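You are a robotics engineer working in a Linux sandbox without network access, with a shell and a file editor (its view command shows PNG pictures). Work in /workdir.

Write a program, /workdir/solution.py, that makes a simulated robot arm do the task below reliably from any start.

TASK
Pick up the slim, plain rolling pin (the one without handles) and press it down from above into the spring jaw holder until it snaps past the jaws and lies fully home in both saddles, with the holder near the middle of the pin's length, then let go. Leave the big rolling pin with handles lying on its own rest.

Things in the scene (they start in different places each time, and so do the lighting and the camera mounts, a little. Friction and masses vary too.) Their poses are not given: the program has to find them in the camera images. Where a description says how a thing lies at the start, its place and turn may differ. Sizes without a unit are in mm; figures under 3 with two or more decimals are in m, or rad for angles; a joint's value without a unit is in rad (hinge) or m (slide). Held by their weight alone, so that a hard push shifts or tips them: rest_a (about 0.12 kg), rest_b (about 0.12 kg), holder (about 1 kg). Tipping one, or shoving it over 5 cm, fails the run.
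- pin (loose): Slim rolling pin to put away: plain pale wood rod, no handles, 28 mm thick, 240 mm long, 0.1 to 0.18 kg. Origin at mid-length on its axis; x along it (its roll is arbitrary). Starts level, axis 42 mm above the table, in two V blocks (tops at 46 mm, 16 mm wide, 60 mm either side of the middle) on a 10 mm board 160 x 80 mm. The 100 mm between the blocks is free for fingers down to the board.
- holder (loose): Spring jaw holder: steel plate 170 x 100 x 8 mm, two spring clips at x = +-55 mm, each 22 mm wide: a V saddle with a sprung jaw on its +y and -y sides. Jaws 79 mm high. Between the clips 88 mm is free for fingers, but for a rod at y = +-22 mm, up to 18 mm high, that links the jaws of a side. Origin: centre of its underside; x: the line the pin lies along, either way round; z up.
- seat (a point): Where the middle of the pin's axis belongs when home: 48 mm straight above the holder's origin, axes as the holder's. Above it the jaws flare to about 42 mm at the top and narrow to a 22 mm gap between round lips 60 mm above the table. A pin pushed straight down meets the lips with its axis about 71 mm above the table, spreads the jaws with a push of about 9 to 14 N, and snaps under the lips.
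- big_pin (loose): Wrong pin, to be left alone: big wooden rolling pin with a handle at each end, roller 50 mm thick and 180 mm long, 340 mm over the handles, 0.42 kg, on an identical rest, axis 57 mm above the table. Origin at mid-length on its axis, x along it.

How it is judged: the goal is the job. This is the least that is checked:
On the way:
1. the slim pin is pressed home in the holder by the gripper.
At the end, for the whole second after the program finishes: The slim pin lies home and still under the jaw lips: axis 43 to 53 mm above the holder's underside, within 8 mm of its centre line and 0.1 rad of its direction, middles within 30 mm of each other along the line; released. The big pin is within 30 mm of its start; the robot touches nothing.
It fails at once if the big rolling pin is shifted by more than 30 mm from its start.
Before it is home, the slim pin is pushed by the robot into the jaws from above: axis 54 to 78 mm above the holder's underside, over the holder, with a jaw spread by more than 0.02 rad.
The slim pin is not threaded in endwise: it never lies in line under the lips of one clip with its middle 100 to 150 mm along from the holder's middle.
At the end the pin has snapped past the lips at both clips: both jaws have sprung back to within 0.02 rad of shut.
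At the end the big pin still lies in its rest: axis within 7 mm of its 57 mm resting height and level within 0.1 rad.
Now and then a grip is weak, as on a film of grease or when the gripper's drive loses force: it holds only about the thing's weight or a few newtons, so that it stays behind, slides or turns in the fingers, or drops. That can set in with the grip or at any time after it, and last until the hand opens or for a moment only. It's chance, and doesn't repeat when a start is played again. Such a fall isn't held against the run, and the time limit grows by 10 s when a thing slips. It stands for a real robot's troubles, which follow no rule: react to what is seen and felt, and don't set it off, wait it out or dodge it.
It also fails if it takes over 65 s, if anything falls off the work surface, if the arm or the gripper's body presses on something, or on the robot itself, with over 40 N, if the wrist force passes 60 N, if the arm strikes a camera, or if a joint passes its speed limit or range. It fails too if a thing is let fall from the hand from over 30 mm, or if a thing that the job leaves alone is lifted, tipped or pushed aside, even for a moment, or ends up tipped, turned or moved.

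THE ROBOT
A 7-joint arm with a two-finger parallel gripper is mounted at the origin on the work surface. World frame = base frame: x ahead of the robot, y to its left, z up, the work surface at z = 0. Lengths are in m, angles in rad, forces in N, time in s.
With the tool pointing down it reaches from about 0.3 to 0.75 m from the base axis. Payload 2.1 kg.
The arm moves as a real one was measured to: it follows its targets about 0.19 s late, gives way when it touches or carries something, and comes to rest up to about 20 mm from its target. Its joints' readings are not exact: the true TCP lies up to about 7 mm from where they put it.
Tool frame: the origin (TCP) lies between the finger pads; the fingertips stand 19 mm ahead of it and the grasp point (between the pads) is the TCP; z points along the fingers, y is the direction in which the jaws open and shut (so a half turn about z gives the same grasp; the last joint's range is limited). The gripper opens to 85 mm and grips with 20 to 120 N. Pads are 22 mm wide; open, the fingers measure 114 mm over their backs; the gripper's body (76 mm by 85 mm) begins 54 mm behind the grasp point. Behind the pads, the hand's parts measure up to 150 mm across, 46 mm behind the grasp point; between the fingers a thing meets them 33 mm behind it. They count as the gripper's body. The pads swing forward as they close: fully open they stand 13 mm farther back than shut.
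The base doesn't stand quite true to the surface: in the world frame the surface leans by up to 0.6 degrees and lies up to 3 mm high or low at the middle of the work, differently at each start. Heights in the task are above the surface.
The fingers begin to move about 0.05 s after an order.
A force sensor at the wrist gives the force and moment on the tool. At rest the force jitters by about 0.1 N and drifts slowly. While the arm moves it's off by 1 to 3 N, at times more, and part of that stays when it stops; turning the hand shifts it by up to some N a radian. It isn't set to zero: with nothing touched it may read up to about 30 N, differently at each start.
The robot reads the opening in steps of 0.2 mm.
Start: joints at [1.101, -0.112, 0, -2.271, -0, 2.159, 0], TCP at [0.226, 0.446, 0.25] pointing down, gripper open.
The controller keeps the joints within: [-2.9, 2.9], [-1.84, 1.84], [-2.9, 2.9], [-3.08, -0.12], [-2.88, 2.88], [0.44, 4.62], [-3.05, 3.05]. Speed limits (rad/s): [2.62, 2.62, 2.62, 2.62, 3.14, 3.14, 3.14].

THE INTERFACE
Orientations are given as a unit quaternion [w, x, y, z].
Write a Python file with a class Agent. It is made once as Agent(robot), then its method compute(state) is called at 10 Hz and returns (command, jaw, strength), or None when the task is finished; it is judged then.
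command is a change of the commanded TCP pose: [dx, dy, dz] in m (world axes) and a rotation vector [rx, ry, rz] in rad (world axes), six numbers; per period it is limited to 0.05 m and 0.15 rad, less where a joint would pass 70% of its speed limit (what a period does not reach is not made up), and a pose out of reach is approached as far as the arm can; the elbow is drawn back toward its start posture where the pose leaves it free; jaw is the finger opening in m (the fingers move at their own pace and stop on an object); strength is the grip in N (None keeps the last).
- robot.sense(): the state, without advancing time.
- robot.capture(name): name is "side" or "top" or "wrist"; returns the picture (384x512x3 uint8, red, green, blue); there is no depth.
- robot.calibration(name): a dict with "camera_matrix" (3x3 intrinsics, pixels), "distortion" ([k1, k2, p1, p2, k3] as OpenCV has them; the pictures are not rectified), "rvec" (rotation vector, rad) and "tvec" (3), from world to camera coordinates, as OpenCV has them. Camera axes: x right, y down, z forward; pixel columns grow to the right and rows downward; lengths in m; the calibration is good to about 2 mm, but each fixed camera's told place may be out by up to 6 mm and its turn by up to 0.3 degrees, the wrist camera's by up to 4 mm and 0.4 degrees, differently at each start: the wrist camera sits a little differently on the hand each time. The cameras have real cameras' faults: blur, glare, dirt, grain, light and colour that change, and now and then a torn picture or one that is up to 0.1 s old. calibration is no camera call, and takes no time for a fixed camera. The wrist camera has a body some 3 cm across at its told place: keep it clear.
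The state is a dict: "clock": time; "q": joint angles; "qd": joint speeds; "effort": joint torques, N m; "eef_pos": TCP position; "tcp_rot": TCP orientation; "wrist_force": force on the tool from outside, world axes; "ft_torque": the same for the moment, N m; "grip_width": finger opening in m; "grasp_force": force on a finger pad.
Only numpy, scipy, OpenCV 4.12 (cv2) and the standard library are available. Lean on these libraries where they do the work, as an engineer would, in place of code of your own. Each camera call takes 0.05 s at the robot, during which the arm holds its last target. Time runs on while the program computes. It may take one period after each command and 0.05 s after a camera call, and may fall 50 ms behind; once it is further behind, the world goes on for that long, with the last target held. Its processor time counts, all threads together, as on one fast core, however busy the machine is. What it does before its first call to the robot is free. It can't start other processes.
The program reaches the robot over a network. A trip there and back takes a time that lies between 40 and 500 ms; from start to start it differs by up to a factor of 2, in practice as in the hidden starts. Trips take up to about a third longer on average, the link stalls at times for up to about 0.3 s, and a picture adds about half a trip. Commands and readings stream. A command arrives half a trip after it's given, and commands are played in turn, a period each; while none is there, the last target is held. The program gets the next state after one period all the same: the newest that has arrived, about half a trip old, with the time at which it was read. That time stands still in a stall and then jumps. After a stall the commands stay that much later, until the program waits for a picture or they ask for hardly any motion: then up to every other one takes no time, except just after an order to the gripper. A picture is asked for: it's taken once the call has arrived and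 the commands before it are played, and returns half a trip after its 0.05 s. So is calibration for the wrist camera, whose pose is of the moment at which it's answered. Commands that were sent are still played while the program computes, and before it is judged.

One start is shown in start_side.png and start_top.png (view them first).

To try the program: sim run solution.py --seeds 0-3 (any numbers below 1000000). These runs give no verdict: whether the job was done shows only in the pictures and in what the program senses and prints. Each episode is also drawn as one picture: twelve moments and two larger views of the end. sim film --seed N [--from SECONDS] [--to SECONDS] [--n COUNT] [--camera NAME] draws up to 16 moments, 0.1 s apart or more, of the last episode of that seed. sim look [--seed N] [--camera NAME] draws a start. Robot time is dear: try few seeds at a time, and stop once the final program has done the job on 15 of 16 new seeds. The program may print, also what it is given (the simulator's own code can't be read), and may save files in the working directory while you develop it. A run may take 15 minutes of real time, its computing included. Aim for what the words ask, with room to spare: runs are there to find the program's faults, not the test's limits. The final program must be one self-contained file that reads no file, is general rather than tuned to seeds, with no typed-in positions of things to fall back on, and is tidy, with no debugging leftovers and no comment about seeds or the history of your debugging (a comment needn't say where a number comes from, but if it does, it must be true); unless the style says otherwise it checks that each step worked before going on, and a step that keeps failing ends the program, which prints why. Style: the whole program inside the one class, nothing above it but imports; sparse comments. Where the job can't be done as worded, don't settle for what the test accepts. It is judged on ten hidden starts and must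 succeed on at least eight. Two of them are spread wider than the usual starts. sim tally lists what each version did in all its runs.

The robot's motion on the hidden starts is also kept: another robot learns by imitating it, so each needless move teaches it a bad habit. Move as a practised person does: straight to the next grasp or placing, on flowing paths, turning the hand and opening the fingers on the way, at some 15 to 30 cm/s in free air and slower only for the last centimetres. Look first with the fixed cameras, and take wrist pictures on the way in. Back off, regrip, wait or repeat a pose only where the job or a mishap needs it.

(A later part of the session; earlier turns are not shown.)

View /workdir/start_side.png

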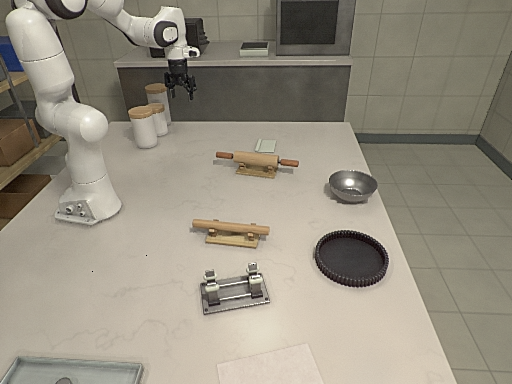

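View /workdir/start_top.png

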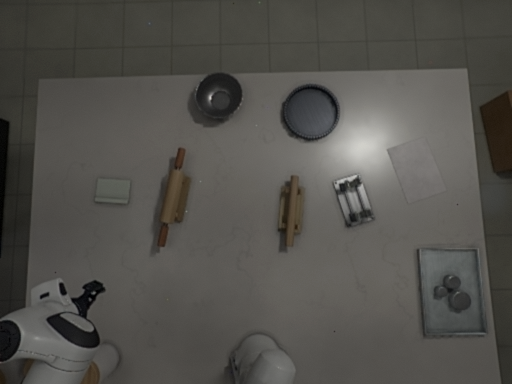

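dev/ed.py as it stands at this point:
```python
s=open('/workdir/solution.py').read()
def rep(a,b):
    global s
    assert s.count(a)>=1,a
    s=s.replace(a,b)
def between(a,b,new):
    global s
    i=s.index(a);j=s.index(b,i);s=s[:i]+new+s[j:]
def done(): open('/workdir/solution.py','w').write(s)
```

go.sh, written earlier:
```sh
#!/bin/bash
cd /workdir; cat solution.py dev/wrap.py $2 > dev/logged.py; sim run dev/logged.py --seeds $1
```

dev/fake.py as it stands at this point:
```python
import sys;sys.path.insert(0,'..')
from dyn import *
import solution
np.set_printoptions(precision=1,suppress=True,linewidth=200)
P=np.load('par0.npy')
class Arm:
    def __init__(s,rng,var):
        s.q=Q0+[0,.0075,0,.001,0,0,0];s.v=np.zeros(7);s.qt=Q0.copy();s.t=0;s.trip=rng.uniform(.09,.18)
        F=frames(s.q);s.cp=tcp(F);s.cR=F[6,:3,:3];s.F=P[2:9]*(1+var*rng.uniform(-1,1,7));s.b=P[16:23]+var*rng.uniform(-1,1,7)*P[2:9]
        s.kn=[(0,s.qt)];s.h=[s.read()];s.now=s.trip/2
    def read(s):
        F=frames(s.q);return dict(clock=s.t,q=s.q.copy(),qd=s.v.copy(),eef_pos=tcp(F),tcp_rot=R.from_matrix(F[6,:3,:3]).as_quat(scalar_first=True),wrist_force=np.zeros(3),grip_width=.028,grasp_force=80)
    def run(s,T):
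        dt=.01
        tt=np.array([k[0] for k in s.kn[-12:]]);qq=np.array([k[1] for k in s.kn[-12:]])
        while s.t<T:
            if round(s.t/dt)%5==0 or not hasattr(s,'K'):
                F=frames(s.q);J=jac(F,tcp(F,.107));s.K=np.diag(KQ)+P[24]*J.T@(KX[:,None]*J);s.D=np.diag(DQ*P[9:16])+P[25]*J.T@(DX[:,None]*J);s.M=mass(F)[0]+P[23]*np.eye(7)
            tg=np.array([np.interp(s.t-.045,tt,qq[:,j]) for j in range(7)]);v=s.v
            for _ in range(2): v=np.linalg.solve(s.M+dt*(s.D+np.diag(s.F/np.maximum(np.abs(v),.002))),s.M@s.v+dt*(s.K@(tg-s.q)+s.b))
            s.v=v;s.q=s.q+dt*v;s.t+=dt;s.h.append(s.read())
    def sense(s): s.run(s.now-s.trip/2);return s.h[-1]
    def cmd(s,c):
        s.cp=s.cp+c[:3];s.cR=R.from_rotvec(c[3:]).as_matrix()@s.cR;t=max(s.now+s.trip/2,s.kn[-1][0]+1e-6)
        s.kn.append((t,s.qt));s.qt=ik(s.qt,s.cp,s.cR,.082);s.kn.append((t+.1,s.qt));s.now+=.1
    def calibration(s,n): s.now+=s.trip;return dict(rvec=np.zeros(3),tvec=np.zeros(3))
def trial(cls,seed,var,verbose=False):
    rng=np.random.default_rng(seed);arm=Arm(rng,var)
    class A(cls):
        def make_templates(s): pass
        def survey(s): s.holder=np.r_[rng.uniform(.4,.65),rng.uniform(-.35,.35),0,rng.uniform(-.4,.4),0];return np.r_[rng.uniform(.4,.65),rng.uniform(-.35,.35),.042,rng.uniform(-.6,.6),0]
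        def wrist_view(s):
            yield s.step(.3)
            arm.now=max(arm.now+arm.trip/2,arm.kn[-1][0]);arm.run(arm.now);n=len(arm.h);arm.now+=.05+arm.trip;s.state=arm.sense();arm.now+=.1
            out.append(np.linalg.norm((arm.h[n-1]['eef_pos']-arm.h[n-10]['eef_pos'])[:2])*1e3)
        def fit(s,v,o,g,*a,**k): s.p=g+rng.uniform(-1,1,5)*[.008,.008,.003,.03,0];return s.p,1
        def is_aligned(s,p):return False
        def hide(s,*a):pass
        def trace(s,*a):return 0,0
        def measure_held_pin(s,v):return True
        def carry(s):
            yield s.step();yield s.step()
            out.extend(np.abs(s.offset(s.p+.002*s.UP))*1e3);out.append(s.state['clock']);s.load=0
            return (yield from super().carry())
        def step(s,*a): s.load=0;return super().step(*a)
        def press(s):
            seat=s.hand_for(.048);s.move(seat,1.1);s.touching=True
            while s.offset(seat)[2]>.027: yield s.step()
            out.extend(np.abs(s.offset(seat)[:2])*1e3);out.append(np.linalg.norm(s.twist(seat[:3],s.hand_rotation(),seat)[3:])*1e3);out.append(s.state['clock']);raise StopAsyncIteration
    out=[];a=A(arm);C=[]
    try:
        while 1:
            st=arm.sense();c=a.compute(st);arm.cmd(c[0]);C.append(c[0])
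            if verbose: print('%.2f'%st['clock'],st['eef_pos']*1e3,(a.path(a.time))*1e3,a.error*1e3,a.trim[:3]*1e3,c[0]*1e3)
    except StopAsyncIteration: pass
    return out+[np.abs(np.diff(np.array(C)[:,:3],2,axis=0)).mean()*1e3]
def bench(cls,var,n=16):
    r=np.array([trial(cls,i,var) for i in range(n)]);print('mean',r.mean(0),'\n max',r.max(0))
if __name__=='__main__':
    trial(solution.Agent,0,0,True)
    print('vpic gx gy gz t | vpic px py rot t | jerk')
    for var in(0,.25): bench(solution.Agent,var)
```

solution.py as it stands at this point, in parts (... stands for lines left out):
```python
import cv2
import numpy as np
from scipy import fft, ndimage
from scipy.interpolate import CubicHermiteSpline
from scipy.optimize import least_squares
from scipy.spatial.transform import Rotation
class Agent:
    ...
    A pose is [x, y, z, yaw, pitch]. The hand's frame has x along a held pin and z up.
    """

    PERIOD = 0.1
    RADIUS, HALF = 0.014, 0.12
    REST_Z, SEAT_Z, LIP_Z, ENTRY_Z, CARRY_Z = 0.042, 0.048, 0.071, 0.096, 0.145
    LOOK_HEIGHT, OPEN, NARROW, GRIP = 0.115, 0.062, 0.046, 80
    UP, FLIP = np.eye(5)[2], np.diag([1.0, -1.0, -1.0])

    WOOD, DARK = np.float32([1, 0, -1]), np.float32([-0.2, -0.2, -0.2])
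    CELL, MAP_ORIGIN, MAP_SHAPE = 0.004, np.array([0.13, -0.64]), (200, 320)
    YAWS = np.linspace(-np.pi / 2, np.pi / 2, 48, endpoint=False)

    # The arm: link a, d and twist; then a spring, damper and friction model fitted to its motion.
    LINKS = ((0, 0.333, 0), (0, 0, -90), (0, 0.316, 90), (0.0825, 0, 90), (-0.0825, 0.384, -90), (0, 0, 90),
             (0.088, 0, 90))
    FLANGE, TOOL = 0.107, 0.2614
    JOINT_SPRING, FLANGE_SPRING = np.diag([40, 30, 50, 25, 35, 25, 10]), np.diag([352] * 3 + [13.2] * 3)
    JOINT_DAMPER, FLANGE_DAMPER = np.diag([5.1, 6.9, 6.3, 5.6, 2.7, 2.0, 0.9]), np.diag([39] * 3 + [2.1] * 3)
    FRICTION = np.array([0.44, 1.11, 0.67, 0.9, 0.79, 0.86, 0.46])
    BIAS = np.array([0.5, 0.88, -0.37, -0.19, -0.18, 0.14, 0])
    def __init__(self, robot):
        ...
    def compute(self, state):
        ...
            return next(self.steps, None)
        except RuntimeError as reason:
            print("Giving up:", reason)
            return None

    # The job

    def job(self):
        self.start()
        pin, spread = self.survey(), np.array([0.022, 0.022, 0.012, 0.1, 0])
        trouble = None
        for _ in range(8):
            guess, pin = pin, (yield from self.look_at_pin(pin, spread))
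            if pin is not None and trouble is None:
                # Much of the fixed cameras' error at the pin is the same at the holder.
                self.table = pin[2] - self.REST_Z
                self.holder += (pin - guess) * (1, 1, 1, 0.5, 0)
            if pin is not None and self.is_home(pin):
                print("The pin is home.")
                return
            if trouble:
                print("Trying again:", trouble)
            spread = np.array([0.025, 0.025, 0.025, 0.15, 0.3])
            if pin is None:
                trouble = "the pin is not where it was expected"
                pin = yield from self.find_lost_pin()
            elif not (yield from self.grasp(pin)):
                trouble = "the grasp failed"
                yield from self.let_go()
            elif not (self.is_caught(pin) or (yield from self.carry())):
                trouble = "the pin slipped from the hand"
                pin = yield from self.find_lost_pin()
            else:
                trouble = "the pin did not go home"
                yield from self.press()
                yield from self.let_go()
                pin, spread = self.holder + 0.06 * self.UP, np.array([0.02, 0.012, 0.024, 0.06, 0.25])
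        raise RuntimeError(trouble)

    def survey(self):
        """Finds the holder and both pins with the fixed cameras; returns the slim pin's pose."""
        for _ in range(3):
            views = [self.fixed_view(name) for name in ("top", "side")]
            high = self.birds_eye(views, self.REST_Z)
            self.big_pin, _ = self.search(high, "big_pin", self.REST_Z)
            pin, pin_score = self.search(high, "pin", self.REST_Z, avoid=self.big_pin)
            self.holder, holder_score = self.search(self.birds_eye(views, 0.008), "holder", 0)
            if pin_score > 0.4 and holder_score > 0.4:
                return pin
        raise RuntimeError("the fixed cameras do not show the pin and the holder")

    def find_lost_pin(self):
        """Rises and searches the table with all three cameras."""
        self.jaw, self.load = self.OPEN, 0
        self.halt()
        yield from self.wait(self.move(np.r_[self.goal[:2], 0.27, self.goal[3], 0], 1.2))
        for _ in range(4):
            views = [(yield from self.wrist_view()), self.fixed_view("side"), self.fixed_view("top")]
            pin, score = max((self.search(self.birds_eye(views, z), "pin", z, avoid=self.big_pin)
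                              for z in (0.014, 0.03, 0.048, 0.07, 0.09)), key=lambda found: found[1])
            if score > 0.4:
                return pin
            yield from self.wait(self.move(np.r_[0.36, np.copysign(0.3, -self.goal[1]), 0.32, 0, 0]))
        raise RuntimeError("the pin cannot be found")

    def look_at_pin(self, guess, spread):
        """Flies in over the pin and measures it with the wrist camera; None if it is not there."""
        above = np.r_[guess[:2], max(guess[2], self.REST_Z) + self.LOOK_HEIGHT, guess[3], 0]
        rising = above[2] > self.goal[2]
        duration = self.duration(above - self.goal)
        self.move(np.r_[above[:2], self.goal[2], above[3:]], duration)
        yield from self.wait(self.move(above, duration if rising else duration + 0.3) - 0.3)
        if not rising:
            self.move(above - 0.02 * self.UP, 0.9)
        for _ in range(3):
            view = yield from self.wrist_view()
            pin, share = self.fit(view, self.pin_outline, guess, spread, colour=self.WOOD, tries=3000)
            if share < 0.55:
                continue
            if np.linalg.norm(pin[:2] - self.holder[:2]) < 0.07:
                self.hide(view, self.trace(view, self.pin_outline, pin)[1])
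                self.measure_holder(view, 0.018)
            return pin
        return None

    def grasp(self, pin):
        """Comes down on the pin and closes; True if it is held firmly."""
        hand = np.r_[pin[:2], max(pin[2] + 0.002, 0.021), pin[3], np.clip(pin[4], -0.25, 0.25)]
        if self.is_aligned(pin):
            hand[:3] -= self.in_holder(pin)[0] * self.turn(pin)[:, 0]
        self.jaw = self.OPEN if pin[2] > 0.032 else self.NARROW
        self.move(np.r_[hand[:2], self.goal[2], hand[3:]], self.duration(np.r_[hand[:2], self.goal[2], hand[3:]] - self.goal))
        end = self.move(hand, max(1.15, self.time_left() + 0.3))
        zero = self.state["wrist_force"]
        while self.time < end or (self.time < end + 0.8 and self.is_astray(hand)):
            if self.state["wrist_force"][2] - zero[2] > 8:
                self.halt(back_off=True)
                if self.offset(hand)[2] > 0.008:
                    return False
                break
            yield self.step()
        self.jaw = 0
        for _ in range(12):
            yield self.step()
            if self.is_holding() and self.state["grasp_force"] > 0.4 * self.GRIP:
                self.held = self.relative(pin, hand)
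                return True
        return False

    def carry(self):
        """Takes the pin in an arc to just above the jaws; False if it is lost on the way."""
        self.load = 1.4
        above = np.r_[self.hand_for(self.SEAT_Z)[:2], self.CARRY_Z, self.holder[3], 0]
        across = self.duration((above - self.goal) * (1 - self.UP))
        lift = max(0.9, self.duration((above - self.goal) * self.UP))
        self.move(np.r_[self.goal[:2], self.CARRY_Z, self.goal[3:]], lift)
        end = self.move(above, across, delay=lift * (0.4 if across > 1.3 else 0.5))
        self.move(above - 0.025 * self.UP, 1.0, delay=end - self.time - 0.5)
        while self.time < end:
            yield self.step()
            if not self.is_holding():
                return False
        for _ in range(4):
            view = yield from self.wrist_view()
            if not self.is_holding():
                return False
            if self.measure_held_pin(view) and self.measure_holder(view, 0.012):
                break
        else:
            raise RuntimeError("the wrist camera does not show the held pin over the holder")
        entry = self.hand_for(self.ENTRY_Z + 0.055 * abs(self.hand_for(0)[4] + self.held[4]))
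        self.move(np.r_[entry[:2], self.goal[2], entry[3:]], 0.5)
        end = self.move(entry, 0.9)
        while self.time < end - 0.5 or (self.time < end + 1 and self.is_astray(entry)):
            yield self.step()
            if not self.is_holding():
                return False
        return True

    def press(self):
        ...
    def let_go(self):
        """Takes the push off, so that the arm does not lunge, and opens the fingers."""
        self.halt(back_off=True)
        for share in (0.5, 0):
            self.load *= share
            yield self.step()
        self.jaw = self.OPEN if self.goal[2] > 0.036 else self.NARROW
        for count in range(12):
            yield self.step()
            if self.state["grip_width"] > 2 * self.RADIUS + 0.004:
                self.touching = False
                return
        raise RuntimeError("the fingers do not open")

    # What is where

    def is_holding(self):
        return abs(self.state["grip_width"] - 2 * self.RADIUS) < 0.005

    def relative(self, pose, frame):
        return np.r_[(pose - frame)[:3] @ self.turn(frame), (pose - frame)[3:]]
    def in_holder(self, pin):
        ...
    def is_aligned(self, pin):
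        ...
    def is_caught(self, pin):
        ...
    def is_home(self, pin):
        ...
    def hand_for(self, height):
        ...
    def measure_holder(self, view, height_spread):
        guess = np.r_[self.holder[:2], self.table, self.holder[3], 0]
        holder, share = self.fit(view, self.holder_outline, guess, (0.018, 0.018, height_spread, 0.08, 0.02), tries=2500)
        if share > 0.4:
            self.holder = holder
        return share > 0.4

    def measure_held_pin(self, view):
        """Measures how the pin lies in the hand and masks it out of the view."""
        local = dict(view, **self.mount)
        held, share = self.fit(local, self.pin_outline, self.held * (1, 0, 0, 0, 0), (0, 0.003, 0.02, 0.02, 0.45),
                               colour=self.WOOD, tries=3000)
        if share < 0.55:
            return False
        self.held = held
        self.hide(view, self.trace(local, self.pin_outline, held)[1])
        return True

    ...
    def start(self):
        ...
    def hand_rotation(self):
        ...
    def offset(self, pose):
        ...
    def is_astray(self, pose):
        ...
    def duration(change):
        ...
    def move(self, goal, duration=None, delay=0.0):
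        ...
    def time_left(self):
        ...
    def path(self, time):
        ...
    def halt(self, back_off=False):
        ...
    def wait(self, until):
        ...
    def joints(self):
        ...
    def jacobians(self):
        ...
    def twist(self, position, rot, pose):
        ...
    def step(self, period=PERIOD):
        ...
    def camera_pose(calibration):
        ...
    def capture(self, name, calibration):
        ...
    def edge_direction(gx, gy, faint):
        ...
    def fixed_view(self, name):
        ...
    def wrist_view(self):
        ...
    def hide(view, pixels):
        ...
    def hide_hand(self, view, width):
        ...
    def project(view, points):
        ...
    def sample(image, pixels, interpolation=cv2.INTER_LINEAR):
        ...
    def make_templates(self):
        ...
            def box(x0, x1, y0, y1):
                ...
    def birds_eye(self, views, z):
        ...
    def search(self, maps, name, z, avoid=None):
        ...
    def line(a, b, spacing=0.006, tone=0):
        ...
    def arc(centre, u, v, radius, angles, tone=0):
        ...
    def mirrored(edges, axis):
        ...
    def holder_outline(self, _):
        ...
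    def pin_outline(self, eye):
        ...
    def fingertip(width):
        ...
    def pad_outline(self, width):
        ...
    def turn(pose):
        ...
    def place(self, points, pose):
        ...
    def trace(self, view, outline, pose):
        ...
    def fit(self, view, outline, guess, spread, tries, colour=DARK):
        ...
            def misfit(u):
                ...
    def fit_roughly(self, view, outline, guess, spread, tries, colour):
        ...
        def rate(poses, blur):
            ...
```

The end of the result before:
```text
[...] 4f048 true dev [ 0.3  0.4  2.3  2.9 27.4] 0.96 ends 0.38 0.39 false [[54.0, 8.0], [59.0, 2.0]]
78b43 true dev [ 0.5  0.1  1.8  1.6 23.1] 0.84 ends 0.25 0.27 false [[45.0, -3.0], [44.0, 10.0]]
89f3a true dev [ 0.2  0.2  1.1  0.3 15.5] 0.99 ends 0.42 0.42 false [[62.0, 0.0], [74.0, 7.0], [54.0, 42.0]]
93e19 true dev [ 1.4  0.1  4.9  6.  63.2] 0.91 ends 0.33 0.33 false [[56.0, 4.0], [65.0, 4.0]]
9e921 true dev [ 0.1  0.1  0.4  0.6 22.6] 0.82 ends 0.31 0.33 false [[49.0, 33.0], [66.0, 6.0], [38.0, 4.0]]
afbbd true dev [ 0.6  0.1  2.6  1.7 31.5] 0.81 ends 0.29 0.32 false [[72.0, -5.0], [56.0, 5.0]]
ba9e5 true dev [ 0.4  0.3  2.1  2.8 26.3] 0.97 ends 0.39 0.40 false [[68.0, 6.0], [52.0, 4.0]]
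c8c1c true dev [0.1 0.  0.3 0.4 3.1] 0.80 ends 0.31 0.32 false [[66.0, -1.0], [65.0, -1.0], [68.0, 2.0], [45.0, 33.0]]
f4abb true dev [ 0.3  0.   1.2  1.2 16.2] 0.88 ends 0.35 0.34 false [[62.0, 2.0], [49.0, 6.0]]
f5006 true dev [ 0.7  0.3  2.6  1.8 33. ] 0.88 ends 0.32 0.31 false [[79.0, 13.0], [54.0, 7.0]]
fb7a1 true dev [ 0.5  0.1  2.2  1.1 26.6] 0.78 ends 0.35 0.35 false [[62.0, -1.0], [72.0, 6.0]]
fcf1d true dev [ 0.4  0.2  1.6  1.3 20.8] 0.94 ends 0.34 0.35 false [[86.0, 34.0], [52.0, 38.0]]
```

```bash
cd /workdir/dev; python3 - <<'E'
from ed import *
between("    def job(self):","    def survey",'''    def job(self):
        self.start()
        guess, spread, trouble = self.survey(), self.ON_REST, None
        for _ in range(8):
            pin = yield from self.look_at_pin(guess, spread)
            if pin is not None and self.is_home(pin):
                print("The pin is home.")
                return
            if trouble:
                print("Trying again:", trouble)
            elif pin is not None:
                # Part of the fixed cameras' error at the pin is the same at the holder.
                self.table = pin[2] - self.REST_Z
                self.holder += 0.5 * (pin - guess)
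            spread = self.ANYHOW
            if pin is None:
                trouble = "the pin is not where it was expected"
                guess = yield from self.find_lost_pin()
            elif not (yield from self.grasp(pin)):
                trouble, guess = "the grasp failed", pin
                yield from self.let_go()
            elif not (self.is_caught(pin) or (yield from self.carry())):
                trouble = "the pin slipped from the hand"
                guess = yield from self.after_slip(pin)
            else:
                trouble = "the pin did not go home"
                yield from self.press()
                yield from self.let_go()
                guess, spread = self.holder + 0.06 * self.UP, self.IN_HOLDER
        raise RuntimeError(trouble)

''')
rep("    UP, FLIP =",'''    # How far a pose may be from its guess.
    ON_REST, IN_HOLDER = (0.025, 0.025, 0.012, 0.1, 0), (0.025, 0.012, 0.026, 0.06, 0.25)
    ANYHOW, IN_HAND, TURNED = (0.03, 0.025, 0.025, 0.15, 0.3), (0, 0.002, 0.02, 0.012, 0), (0, 0.002, 0.02, 0.012, 0.45)
    UP, FLIP =''')
between("    def find_lost_pin","        yield from self.wait(self.move(np.r_[self.goal[:2], 0.27",'''    def after_slip(self, pin):
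        """Stops and opens the empty hand; returns where the pin is likely to be."""
        self.jaw, self.load = self.OPEN, 0
        self.halt()
        if np.linalg.norm(self.offset(pin)[:2]) < 0.03:
            return pin
        return (yield from self.find_lost_pin())

    def find_lost_pin(self):
        """Rises and searches the table with all three cameras."""
''')
between("        for _ in range(3):\n            view = yield from self.wrist_view()","            if np.linalg.norm(pin[:2] - self.holder",'''        for _ in range(2):
            view = yield from self.wrist_view()
            pin, share = self.fit(view, self.pin_outline, guess, spread, 12000 if spread[4] else 3000, self.WOOD)
            if share < 0.5 or not self.has_wooden_ends(view, pin):
                continue
''')
between("        self.jaw = 0\n","    def carry",'''        self.held = self.relative(pin, hand)
        for _ in range(3):
            opening, self.jaw = self.jaw, 0
            for _ in range(10):
                yield self.step()
                if self.is_holding() and self.state["grasp_force"] > 0.6 * self.GRIP:
                    return True
            if not self.is_holding():
                break
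            print("Gripping again: the grip is weak")
            yield from self.open_fingers(opening)
        return False

''')
between("        self.jaw = self.OPEN if self.goal[2] > 0.036","    # What is where",'''        yield from self.open_fingers(self.OPEN if self.goal[2] > 0.036 else self.NARROW)
        self.touching = False

    def open_fingers(self, width):
        self.jaw = width
        for _ in range(15):
            yield self.step()
            if self.state["grip_width"] > 2 * self.RADIUS + 0.004:
                return
        raise RuntimeError("the fingers do not open")

''')
between("        for _ in range(4):\n            view = yield from self.wrist_view()","        entry = ",'''        for retakes in (3, 2, 1, 0):
            view = yield from self.wrist_view()
            if not self.is_holding():
                return False
            if (self.measure_held_pin(view) or retakes < 2) and self.measure_holder(view, 0.012):
                break
        else:
            raise RuntimeError("the wrist camera does not show the holder")
''')
between("        held, share = self.fit(local","    # Motion",'''        for spread, enough in ((self.IN_HAND, 0.75), (self.TURNED, 0.55)):
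            held, share = self.fit(local, self.pin_outline, self.held * (1, 0, 0, 0, 0), spread, 2000, self.WOOD)
            if share > enough:
                self.held = held
                break
        self.hide(view, self.trace(local, self.pin_outline, self.held)[1])
        return share > enough

    def has_wooden_ends(self, view, pin):
        """Tells the pin from the edges of a rest, which is shorter."""
        ends = np.stack(np.meshgrid((-0.11, -0.1, 0.1, 0.11), (-0.008, 0, 0.008), 0, indexing="ij"), -1)
        pixels = self.project(view, self.place(ends.reshape(2, 6, 3), pin))
        warmth, clear = (self.sample(view[key], pixels).mean(axis=1) for key in ("warmth", "clear"))
        return np.all(warmth[clear > 0.9] > np.median(view["warmth"][view["clear"] > 0]) + 0.12)

''')
rep("(0.018, 0.018, height_spread, 0.08, 0.02)","(0.02, 0.02, height_spread, 0.08, 0.02)")
done()
E
cat > drop.py <<'E'

Logged = Agent
class Agent(Logged):
    n = 0; force = None
    def step(s, *a):
        c, jaw, g = super().step(*a)
        if s.force is not None and s.force[0] <= s.time < s.force[1]: jaw = s.force[2]
        return c, jaw, g
    def carry(s):
        s.n += 1
        if s.n == 1: s.force = (s.time + 1.3, s.time + 1.55, 0.036)
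        return (yield from super().carry())
E
sed 's/(s.time + 1.3, s.time + 1.55, 0.036)/(s.time, s.time + 0.55, 0.032)/' drop.py > stay.py
sed 's/def carry/def press/; s/super().carry/super().press/; s/(s.time + 1.3, s.time + 1.55, 0.036)/(s.time + 0.5, s.time + 9, 0.029)/; s/jaw = s.force\[2\]/jaw = max(jaw, s.force[2])/; s/        return (yield from super().press())/        yield from super().press(); s.force = None/' drop.py > slide.py
./go.sh 13 dev/drop.py | cut -c1-140; ./go.sh 14 dev/stay.py | cut -c1-140;  ./go.sh 15 dev/slide.py | cut -c1-140
```

```text
seed 13: ran (20.1 s, 0.89 s of it while the program computed)
  peaks (forces smoothed over 0.04 s; joint_speed as a share of its limit): {'wrist_N': 18.17, 'joint_speed': 0.37}
  printed:
       search pin [ 0.4639 -0.0828  0.042  -0.1582  0.    ] 0.79
       search holder [ 0.6431  0.2498  0.     -0.1707  0.    ] 0.66
    key ea0e6
    0.47 look_at_pin
       fit <lambd   [0.0007 0.0016 0.003  0.     0.    ] d [0.0007 0.0016 0.003  0.     0.    ] 0.78
       fit pin_ou   [ 0.4665 -0.0882  0.0389 -0.1714  0.    ] d [ 0.0026 -0.0054 -0.0031 -0.0132  0.    ] 0.82
    4.28 grasp
    6.05 carry
    7.65 after_slip
       search pin [ 0.5373  0.1996  0.014  -0.174   0.    ] 0.73
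       search pin [ 0.5385  0.1925  0.03   -0.1359  0.    ] 0.61
       search pin [ 0.5381  0.1435  0.048  -0.2137  0.    ] 0.37
       search pin [ 0.54    0.1104  0.07   -0.2316  0.    ] 0.37
       search pin [ 0.6367 -0.3181  0.09    0.5152  0.    ] 0.37
    9.57 look_at_pin
       fit pin_ou   [ 0.5443  0.1999  0.0109 -0.1525 -0.0101] d [ 0.007   0.0004 -0.0031  0.0216 -0.0101] 0.97
    Trying again: the pin slipped from the hand
    11.37 grasp
    12.95 carry
       fit pin_ou   [-0.0001  0.0012 -0.0161 -0.0144  0.    ] d [ 0.      0.0012 -0.0161 -0.0144  0.    ] 0.67
       fit pin_ou   [-0.0001  0.0012 -0.0201 -0.0144  0.0527] d [ 0.      0.0012 -0.0201 -0.0144  0.0527] 0.89
       fit holder   [ 0.6495  0.2509 -0.0048 -0.1459 -0.0019] d [ 0.0051  0.0039 -0.0017  0.0314 -0.0019] 0.85
    15.48 press
    16.98 let_go
    17.48 look_at_pin
       fit pin_ou   [ 0.6452  0.2502  0.0476 -0.1571 -0.0063] d [-0.0042 -0.0007 -0.0076 -0.0112 -0.0043] 0.78
       fit holder   [ 0.65    0.2495 -0.0026 -0.1548 -0.0065] d [ 0.0005 -0.0015  0.0005 -0.0089 -0.0065] 0.84
    The pin is home.
    18.60 
    trip 0.109
seed 13 drawn, picture: /workdir/pics/film_32_13.png
1 run
seed 14: ran (17.49 s, 0.51 s of it while the program computed)
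  peaks (forces smoothed over 0.04 s; joint_speed as a share of its limit): {'wrist_N': 22.44, 'joint_speed': 0.26}
  printed:
       search pin [ 0.6235  0.3036  0.042  -0.094   0.    ] 0.68
       search holder [ 0.4922 -0.0789  0.      0.2059  0.    ] 0.70
    key 4f7bb
    0.64 look_at_pin
       fit <lambd   [0.0021 0.0006 0.003  0.     0.    ] d [0.0021 0.0006 0.003  0.     0.    ] 0.78
       fit pin_ou   [ 0.6329  0.2989  0.0393 -0.1142  0.    ] d [ 0.0094 -0.0047 -0.0027 -0.0202  0.    ] 0.87
    3.85 grasp
    5.62 carry
    6.42 look_at_pin
       fit pin_ou   [ 0.6324  0.299   0.0353 -0.1183 -0.0459] d [-0.0005  0.0001 -0.004  -0.0041 -0.0459] 0.84
    Trying again: the pin slipped from the hand
    7.20 grasp
    8.97 carry
       fit pin_ou   [-0.0001 -0.      0.0025 -0.0054  0.    ] d [ 0.     -0.      0.0025 -0.0054  0.    ] 0.81
       fit holder   [ 0.4986 -0.0827 -0.0067  0.1929 -0.0091] d [ 0.0017 -0.0015 -0.004  -0.003  -0.0091] 0.74
    12.82 press
    14.32 let_go
    14.82 look_at_pin
       fit pin_ou   [ 0.5    -0.0843  0.046   0.195  -0.0181] d [ 0.0014 -0.0016 -0.0074  0.0022 -0.009 ] 0.78
       fit holder   [ 0.5013 -0.0846 -0.0049  0.196  -0.0143] d [ 0.0027 -0.0018 -0.0022  0.0031 -0.0143] 0.67
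    The pin is home.
    16.01 
    trip 0.158
seed 14 drawn, picture: /workdir/pics/film_33_14.png
1 run
seed 15: stopped at 11.58 s: the arm or the gripper's body pressed on something with over 40 N (gripper body on pin_c0) (11.58 s, 0.44 s of 
  peaks (forces smoothed over 0.04 s; joint_speed as a share of its limit): {'wrist_N': 9.29, 'joint_speed': 0.19}
  printed:
       search pin [ 0.5219  0.2558  0.042  -0.1397  0.    ] 0.56
       search holder [ 0.5414 -0.3507  0.     -0.2742  0.    ] 0.74
    key f6de4
    0.44 look_at_pin
       fit <lambd   [ 0.0001 -0.0041  0.0038  0.      0.    ] d [ 0.0001 -0.0041  0.0038  0.      0.    ] 0.73
       fit pin_ou   [ 0.5291  0.2516  0.04   -0.1667  0.    ] d [ 0.0072 -0.0042 -0.002  -0.0271  0.    ] 0.89
    3.30 grasp
    5.09 carry
       fit pin_ou   [ 0.      0.0003 -0.002   0.0035  0.    ] d [ 0.      0.0003 -0.002   0.0035  0.    ] 1.00
       fit holder   [ 0.5408 -0.3536 -0.0106 -0.2923 -0.015 ] d [-0.0042 -0.0008 -0.0086 -0.0047 -0.015 ] 0.74
    9.79 press
    11.39 let_go
seed 15 drawn, picture: /workdir/pics/film_34_15.png
1 run
```

```bash
cd /workdir/dev; python3 show.py log f6de4 9.7 | cut -c1-200; python3 show.py log ea0e6 11.8 13.5| cut -c1-200; sim film --seed 15 --from 10.5 --to 11.6 --n 12 --camera wrist
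```

View /workdir/pics/film_32_13.png

```text
9.79 press  [ 541.5 -352.8  112.6] ref [ 540.7 -353.9   94. ] e [ 0.6 -0.8 -0.2 -2.6 -0.1  0.3] F [ 0.3 -1.5 -0.3] ld 1.4 w 25.9 g 79 cpu 0.009
9.89 press  [ 540.4 -352.8  106.8] ref [ 540.7 -353.9   88.2] e [ 0.8 -1.  -0.1 -2.4  1.4  0.7] F [ 0.6 -1.1 -0.6] ld 1.4 w 25.9 g 79 cpu 0.000
9.99 press  [ 540.  -352.9  100.5] ref [ 540.7 -353.9   82.8] e [ 0.8 -0.9 -0.1 -1.9  2.   0.2] F [ 0.8 -0.8 -0. ] ld 1.4 w 25.9 g 79 cpu 0.001
10.09 press  [ 540.1 -353.1   94.1] ref [ 540.7 -353.9   77.4] e [ 0.6 -0.8 -0.1 -1.6  1.8 -0.9] F [ 0.4 -0.8  0.2] ld 1.4 w 25.9 g 79 cpu 0.001
10.19 press  [ 540.3 -353.3   87.9] ref [ 540.7 -353.9   70.8] e [ 0.4 -0.6 -0.1 -1.   1.5 -1.7] F [ 0.6 -1.1 -0.8] ld 1.4 w 25.9 g 79 cpu 0.000
10.29 press  [ 540.3 -353.3   82. ] ref [ 540.7 -353.9   63.4] e [ 0.4 -0.5 -0.1 -0.7  0.9 -2. ] F [ 0.  -1.1 -0.6] ld 1.4 w 25.9 g 79 cpu 0.001
10.39 press  [ 540.3 -353.3   76.2] ref [ 540.7 -353.9   56.1] e [ 0.4 -0.6 -0.  -0.7  0.3 -2. ] F [-0.2 -0.7 -0.6] ld 1.4 w 25.9 g 79 cpu 0.000
10.49 press  [ 540.4 -353.2   69.8] ref [ 540.7 -353.9   49.5] e [0. 0. 0. 0. 0. 0.] F [ 0.2 -0.6  0.8] ld -0.1 w 28.7 g 0 cpu 0.001
10.59 press  [ 540.8 -353.1   63.5] ref [ 540.7 -353.9   44.4] e [0. 0. 0. 0. 0. 0.] F [ 0.7 -0.9  0.9] ld -1.6 w 29.1 g 0 cpu 0.002
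10.69 press  [ 541.1 -353.2   57.3] ref [ 540.7 -353.9   41.1] e [0. 0. 0. 0. 0. 0.] F [ 0.6 -1.4  0.2] ld -3.1 w 29.1 g 0 cpu 0.000
10.79 press  [ 540.8 -353.1   50.9] ref [ 540.7 -353.9   39.7] e [0. 0. 0. 0. 0. 0.] F [ 0.4 -1.   0.5] ld -4.6 w 29.1 g 0 cpu 0.002
10.89 press  [ 540.  -352.8   44. ] ref [ 540.7 -353.9   39.4] e [0. 0. 0. 0. 0. 0.] F [ 0.5 -1.2  0.4] ld -6.1 w 29.1 g 0 cpu 0.000
10.99 press  [ 538.8 -352.3   37.6] ref [ 540.7 -353.9   39.4] e [0. 0. 0. 0. 0. 0.] F [ 0.3 -0.6  0.1] ld -7.6 w 29.1 g 0 cpu 0.000
11.09 press  [ 538.  -352.    33.3] ref [ 540.7 -353.9   39.4] e [0. 0. 0. 0. 0. 0.] F [-3.7  1.7 14.8] ld -9.1 w 29.1 g 8 cpu 0.001
11.19 press  [ 538.1 -352.1   33.6] ref [ 540.7 -353.9   39.4] e [0. 0. 0. 0. 0. 0.] F [ 0.1 -1.1  5. ] ld -10.6 w 29.1 g 2 cpu 0.002
11.29 press  [ 538.1 -352.    33.5] ref [ 540.7 -353.9   39.4] e [0. 0. 0. 0. 0. 0.] F [ 0.7 -1.6  6.6] ld -12.1 w 29.1 g 3 cpu 0.000
11.85 grasp  [540.1 200.6 139.2] ref [544.3 199.9  93.3] e [-0.6 -0.9 -0.1 -3.  -0.   1.9] F [1.9 1.7 1. ] ld 0.0 w 46.0 g 0 cpu 0.003
11.95 grasp  [541.4 200.7 127.2] ref [544.3 199.9  74.3] e [ 0.1 -0.9 -0.  -3.7 -0.5  0. ] F [2.1 0.8 1.2] ld 0.0 w 46.0 g 0 cpu 0.000
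12.05 grasp  [542.2 200.  109.8] ref [544.3 199.9  56.1] e [ 1.2 -0.1  0.1 -2.6 -2.2 -0.3] F [1.4 0.4 0.1] ld 0.0 w 46.0 g 0 cpu 0.000
12.15 grasp  [542.5 199.3  89.7] ref [544.3 199.9  40.6] e [ 1.7  0.6  0.  -1.6 -2.8 -0.1] F [1.1 1.5 0.1] ld 0.0 w 46.0 g 0 cpu 0.000
12.25 grasp  [542.9 199.   69.7] ref [544.3 199.9  29.4] e [ 1.5  0.9 -0.  -1.4 -1.8 -0.9] F [ 1.4  1.5 -0.2] ld 0.0 w 46.0 g 0 cpu 0.000
12.35 grasp  [542.9 198.9  51.3] ref [544.3 199.9  23.1] e [ 1.4  1.  -0.  -1.6 -0.  -1.5] F [ 1.5  1.7 -0.6] ld 0.0 w 46.0 g 0 cpu 0.002
12.45 grasp  [542.5 198.8  36.1] ref [544.3 199.9  21.1] e [ 1.8  1.1 -0.  -2.2  1.9 -2.1] F [ 1.   1.5 -0.7] ld 0.0 w 46.0 g 0 cpu 0.001
12.55 grasp  [542.5 199.   25.7] ref [543.4 199.5  23.4] e [ 1.8  0.9  0.  -2.8  3.6 -2.5] F [-5.  -0.9 19.4] ld 0.0 w 46.0 g 12 cpu 0.000
12.65 grasp  [545.6 200.4  27. ] ref [542.5 199.   25.7] e [-1.3 -0.5 -0.2 -5.2 10.  -3. ] F [2.3 1.2 0.8] ld 0.0 w 46.0 g 0 cpu 0.000
12.75 grasp  [546.7 201.3  26.9] ref [542.5 199.   25.7] e [-2.1 -1.2 -4.6 -5.6 11.1 -3.6] F [0.3 2.9 7.3] ld 0.0 w 41.3 g 4 cpu 0.002
12.85 grasp  [548.1 202.4  28.7] ref [542.5 199.   25.7] e [-5.6 -3.4 -3.2 -6.3 14.  -4.6] F [ 0.6 -0.9  6.7] ld 0.0 w 26.7 g 34 cpu 0.001
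12.95 carry  [547.9 201.8  29.3] ref [542.5 199.   26.5] e [-5.6 -3.  -3.1 -5.2 12.2 -3.9] F [2.5 2.  1. ] ld 1.4 w 25.2 g 79 cpu 0.011
13.05 carry  [547.9 201.8  29.2] ref [542.5 199.   31.5] e [-5.4 -2.8 -3.6 -5.2 12.1 -3.8] F [2.6 1.8 1.4] ld 1.4 w 25.2 g 79 cpu 0.000
13.15 carry  [547.8 201.8  29.2] ref [542.5 199.   42.2] e [-5.3 -2.9 -2.8 -5.1 11.9 -3.9] F [2.7 2.  1.3] ld 1.4 w 25.2 g 79 cpu 0.000
13.25 carry  [547.5 201.6  29.6] ref [542.5 199.   58.4] e [-5.  -2.7 -0.1 -4.5 10.6 -3.8] F [ 1.3  1.2 -0.9] ld 1.4 w 25.2 g 78 cpu 0.001
13.35 carry  [546.2 201.   32.7] ref [542.5 199.   78.2] e [-3.7 -2.   0.1 -1.5  4.4 -3.8] F [ 1.4  1.2 -2.3] ld 1.4 w 25.2 g 78 cpu 0.000
13.45 carry  [546.  200.5  42. ] ref [542.7 199.1  99. ] e [-3.5 -1.5  0.   0.7  1.2 -3. ] F [ 1.3  0.9 -3. ] ld 1.4 w 25.2 g 78 cpu 0.000
picture: /workdir/dev/pics/part_0_15.png
```

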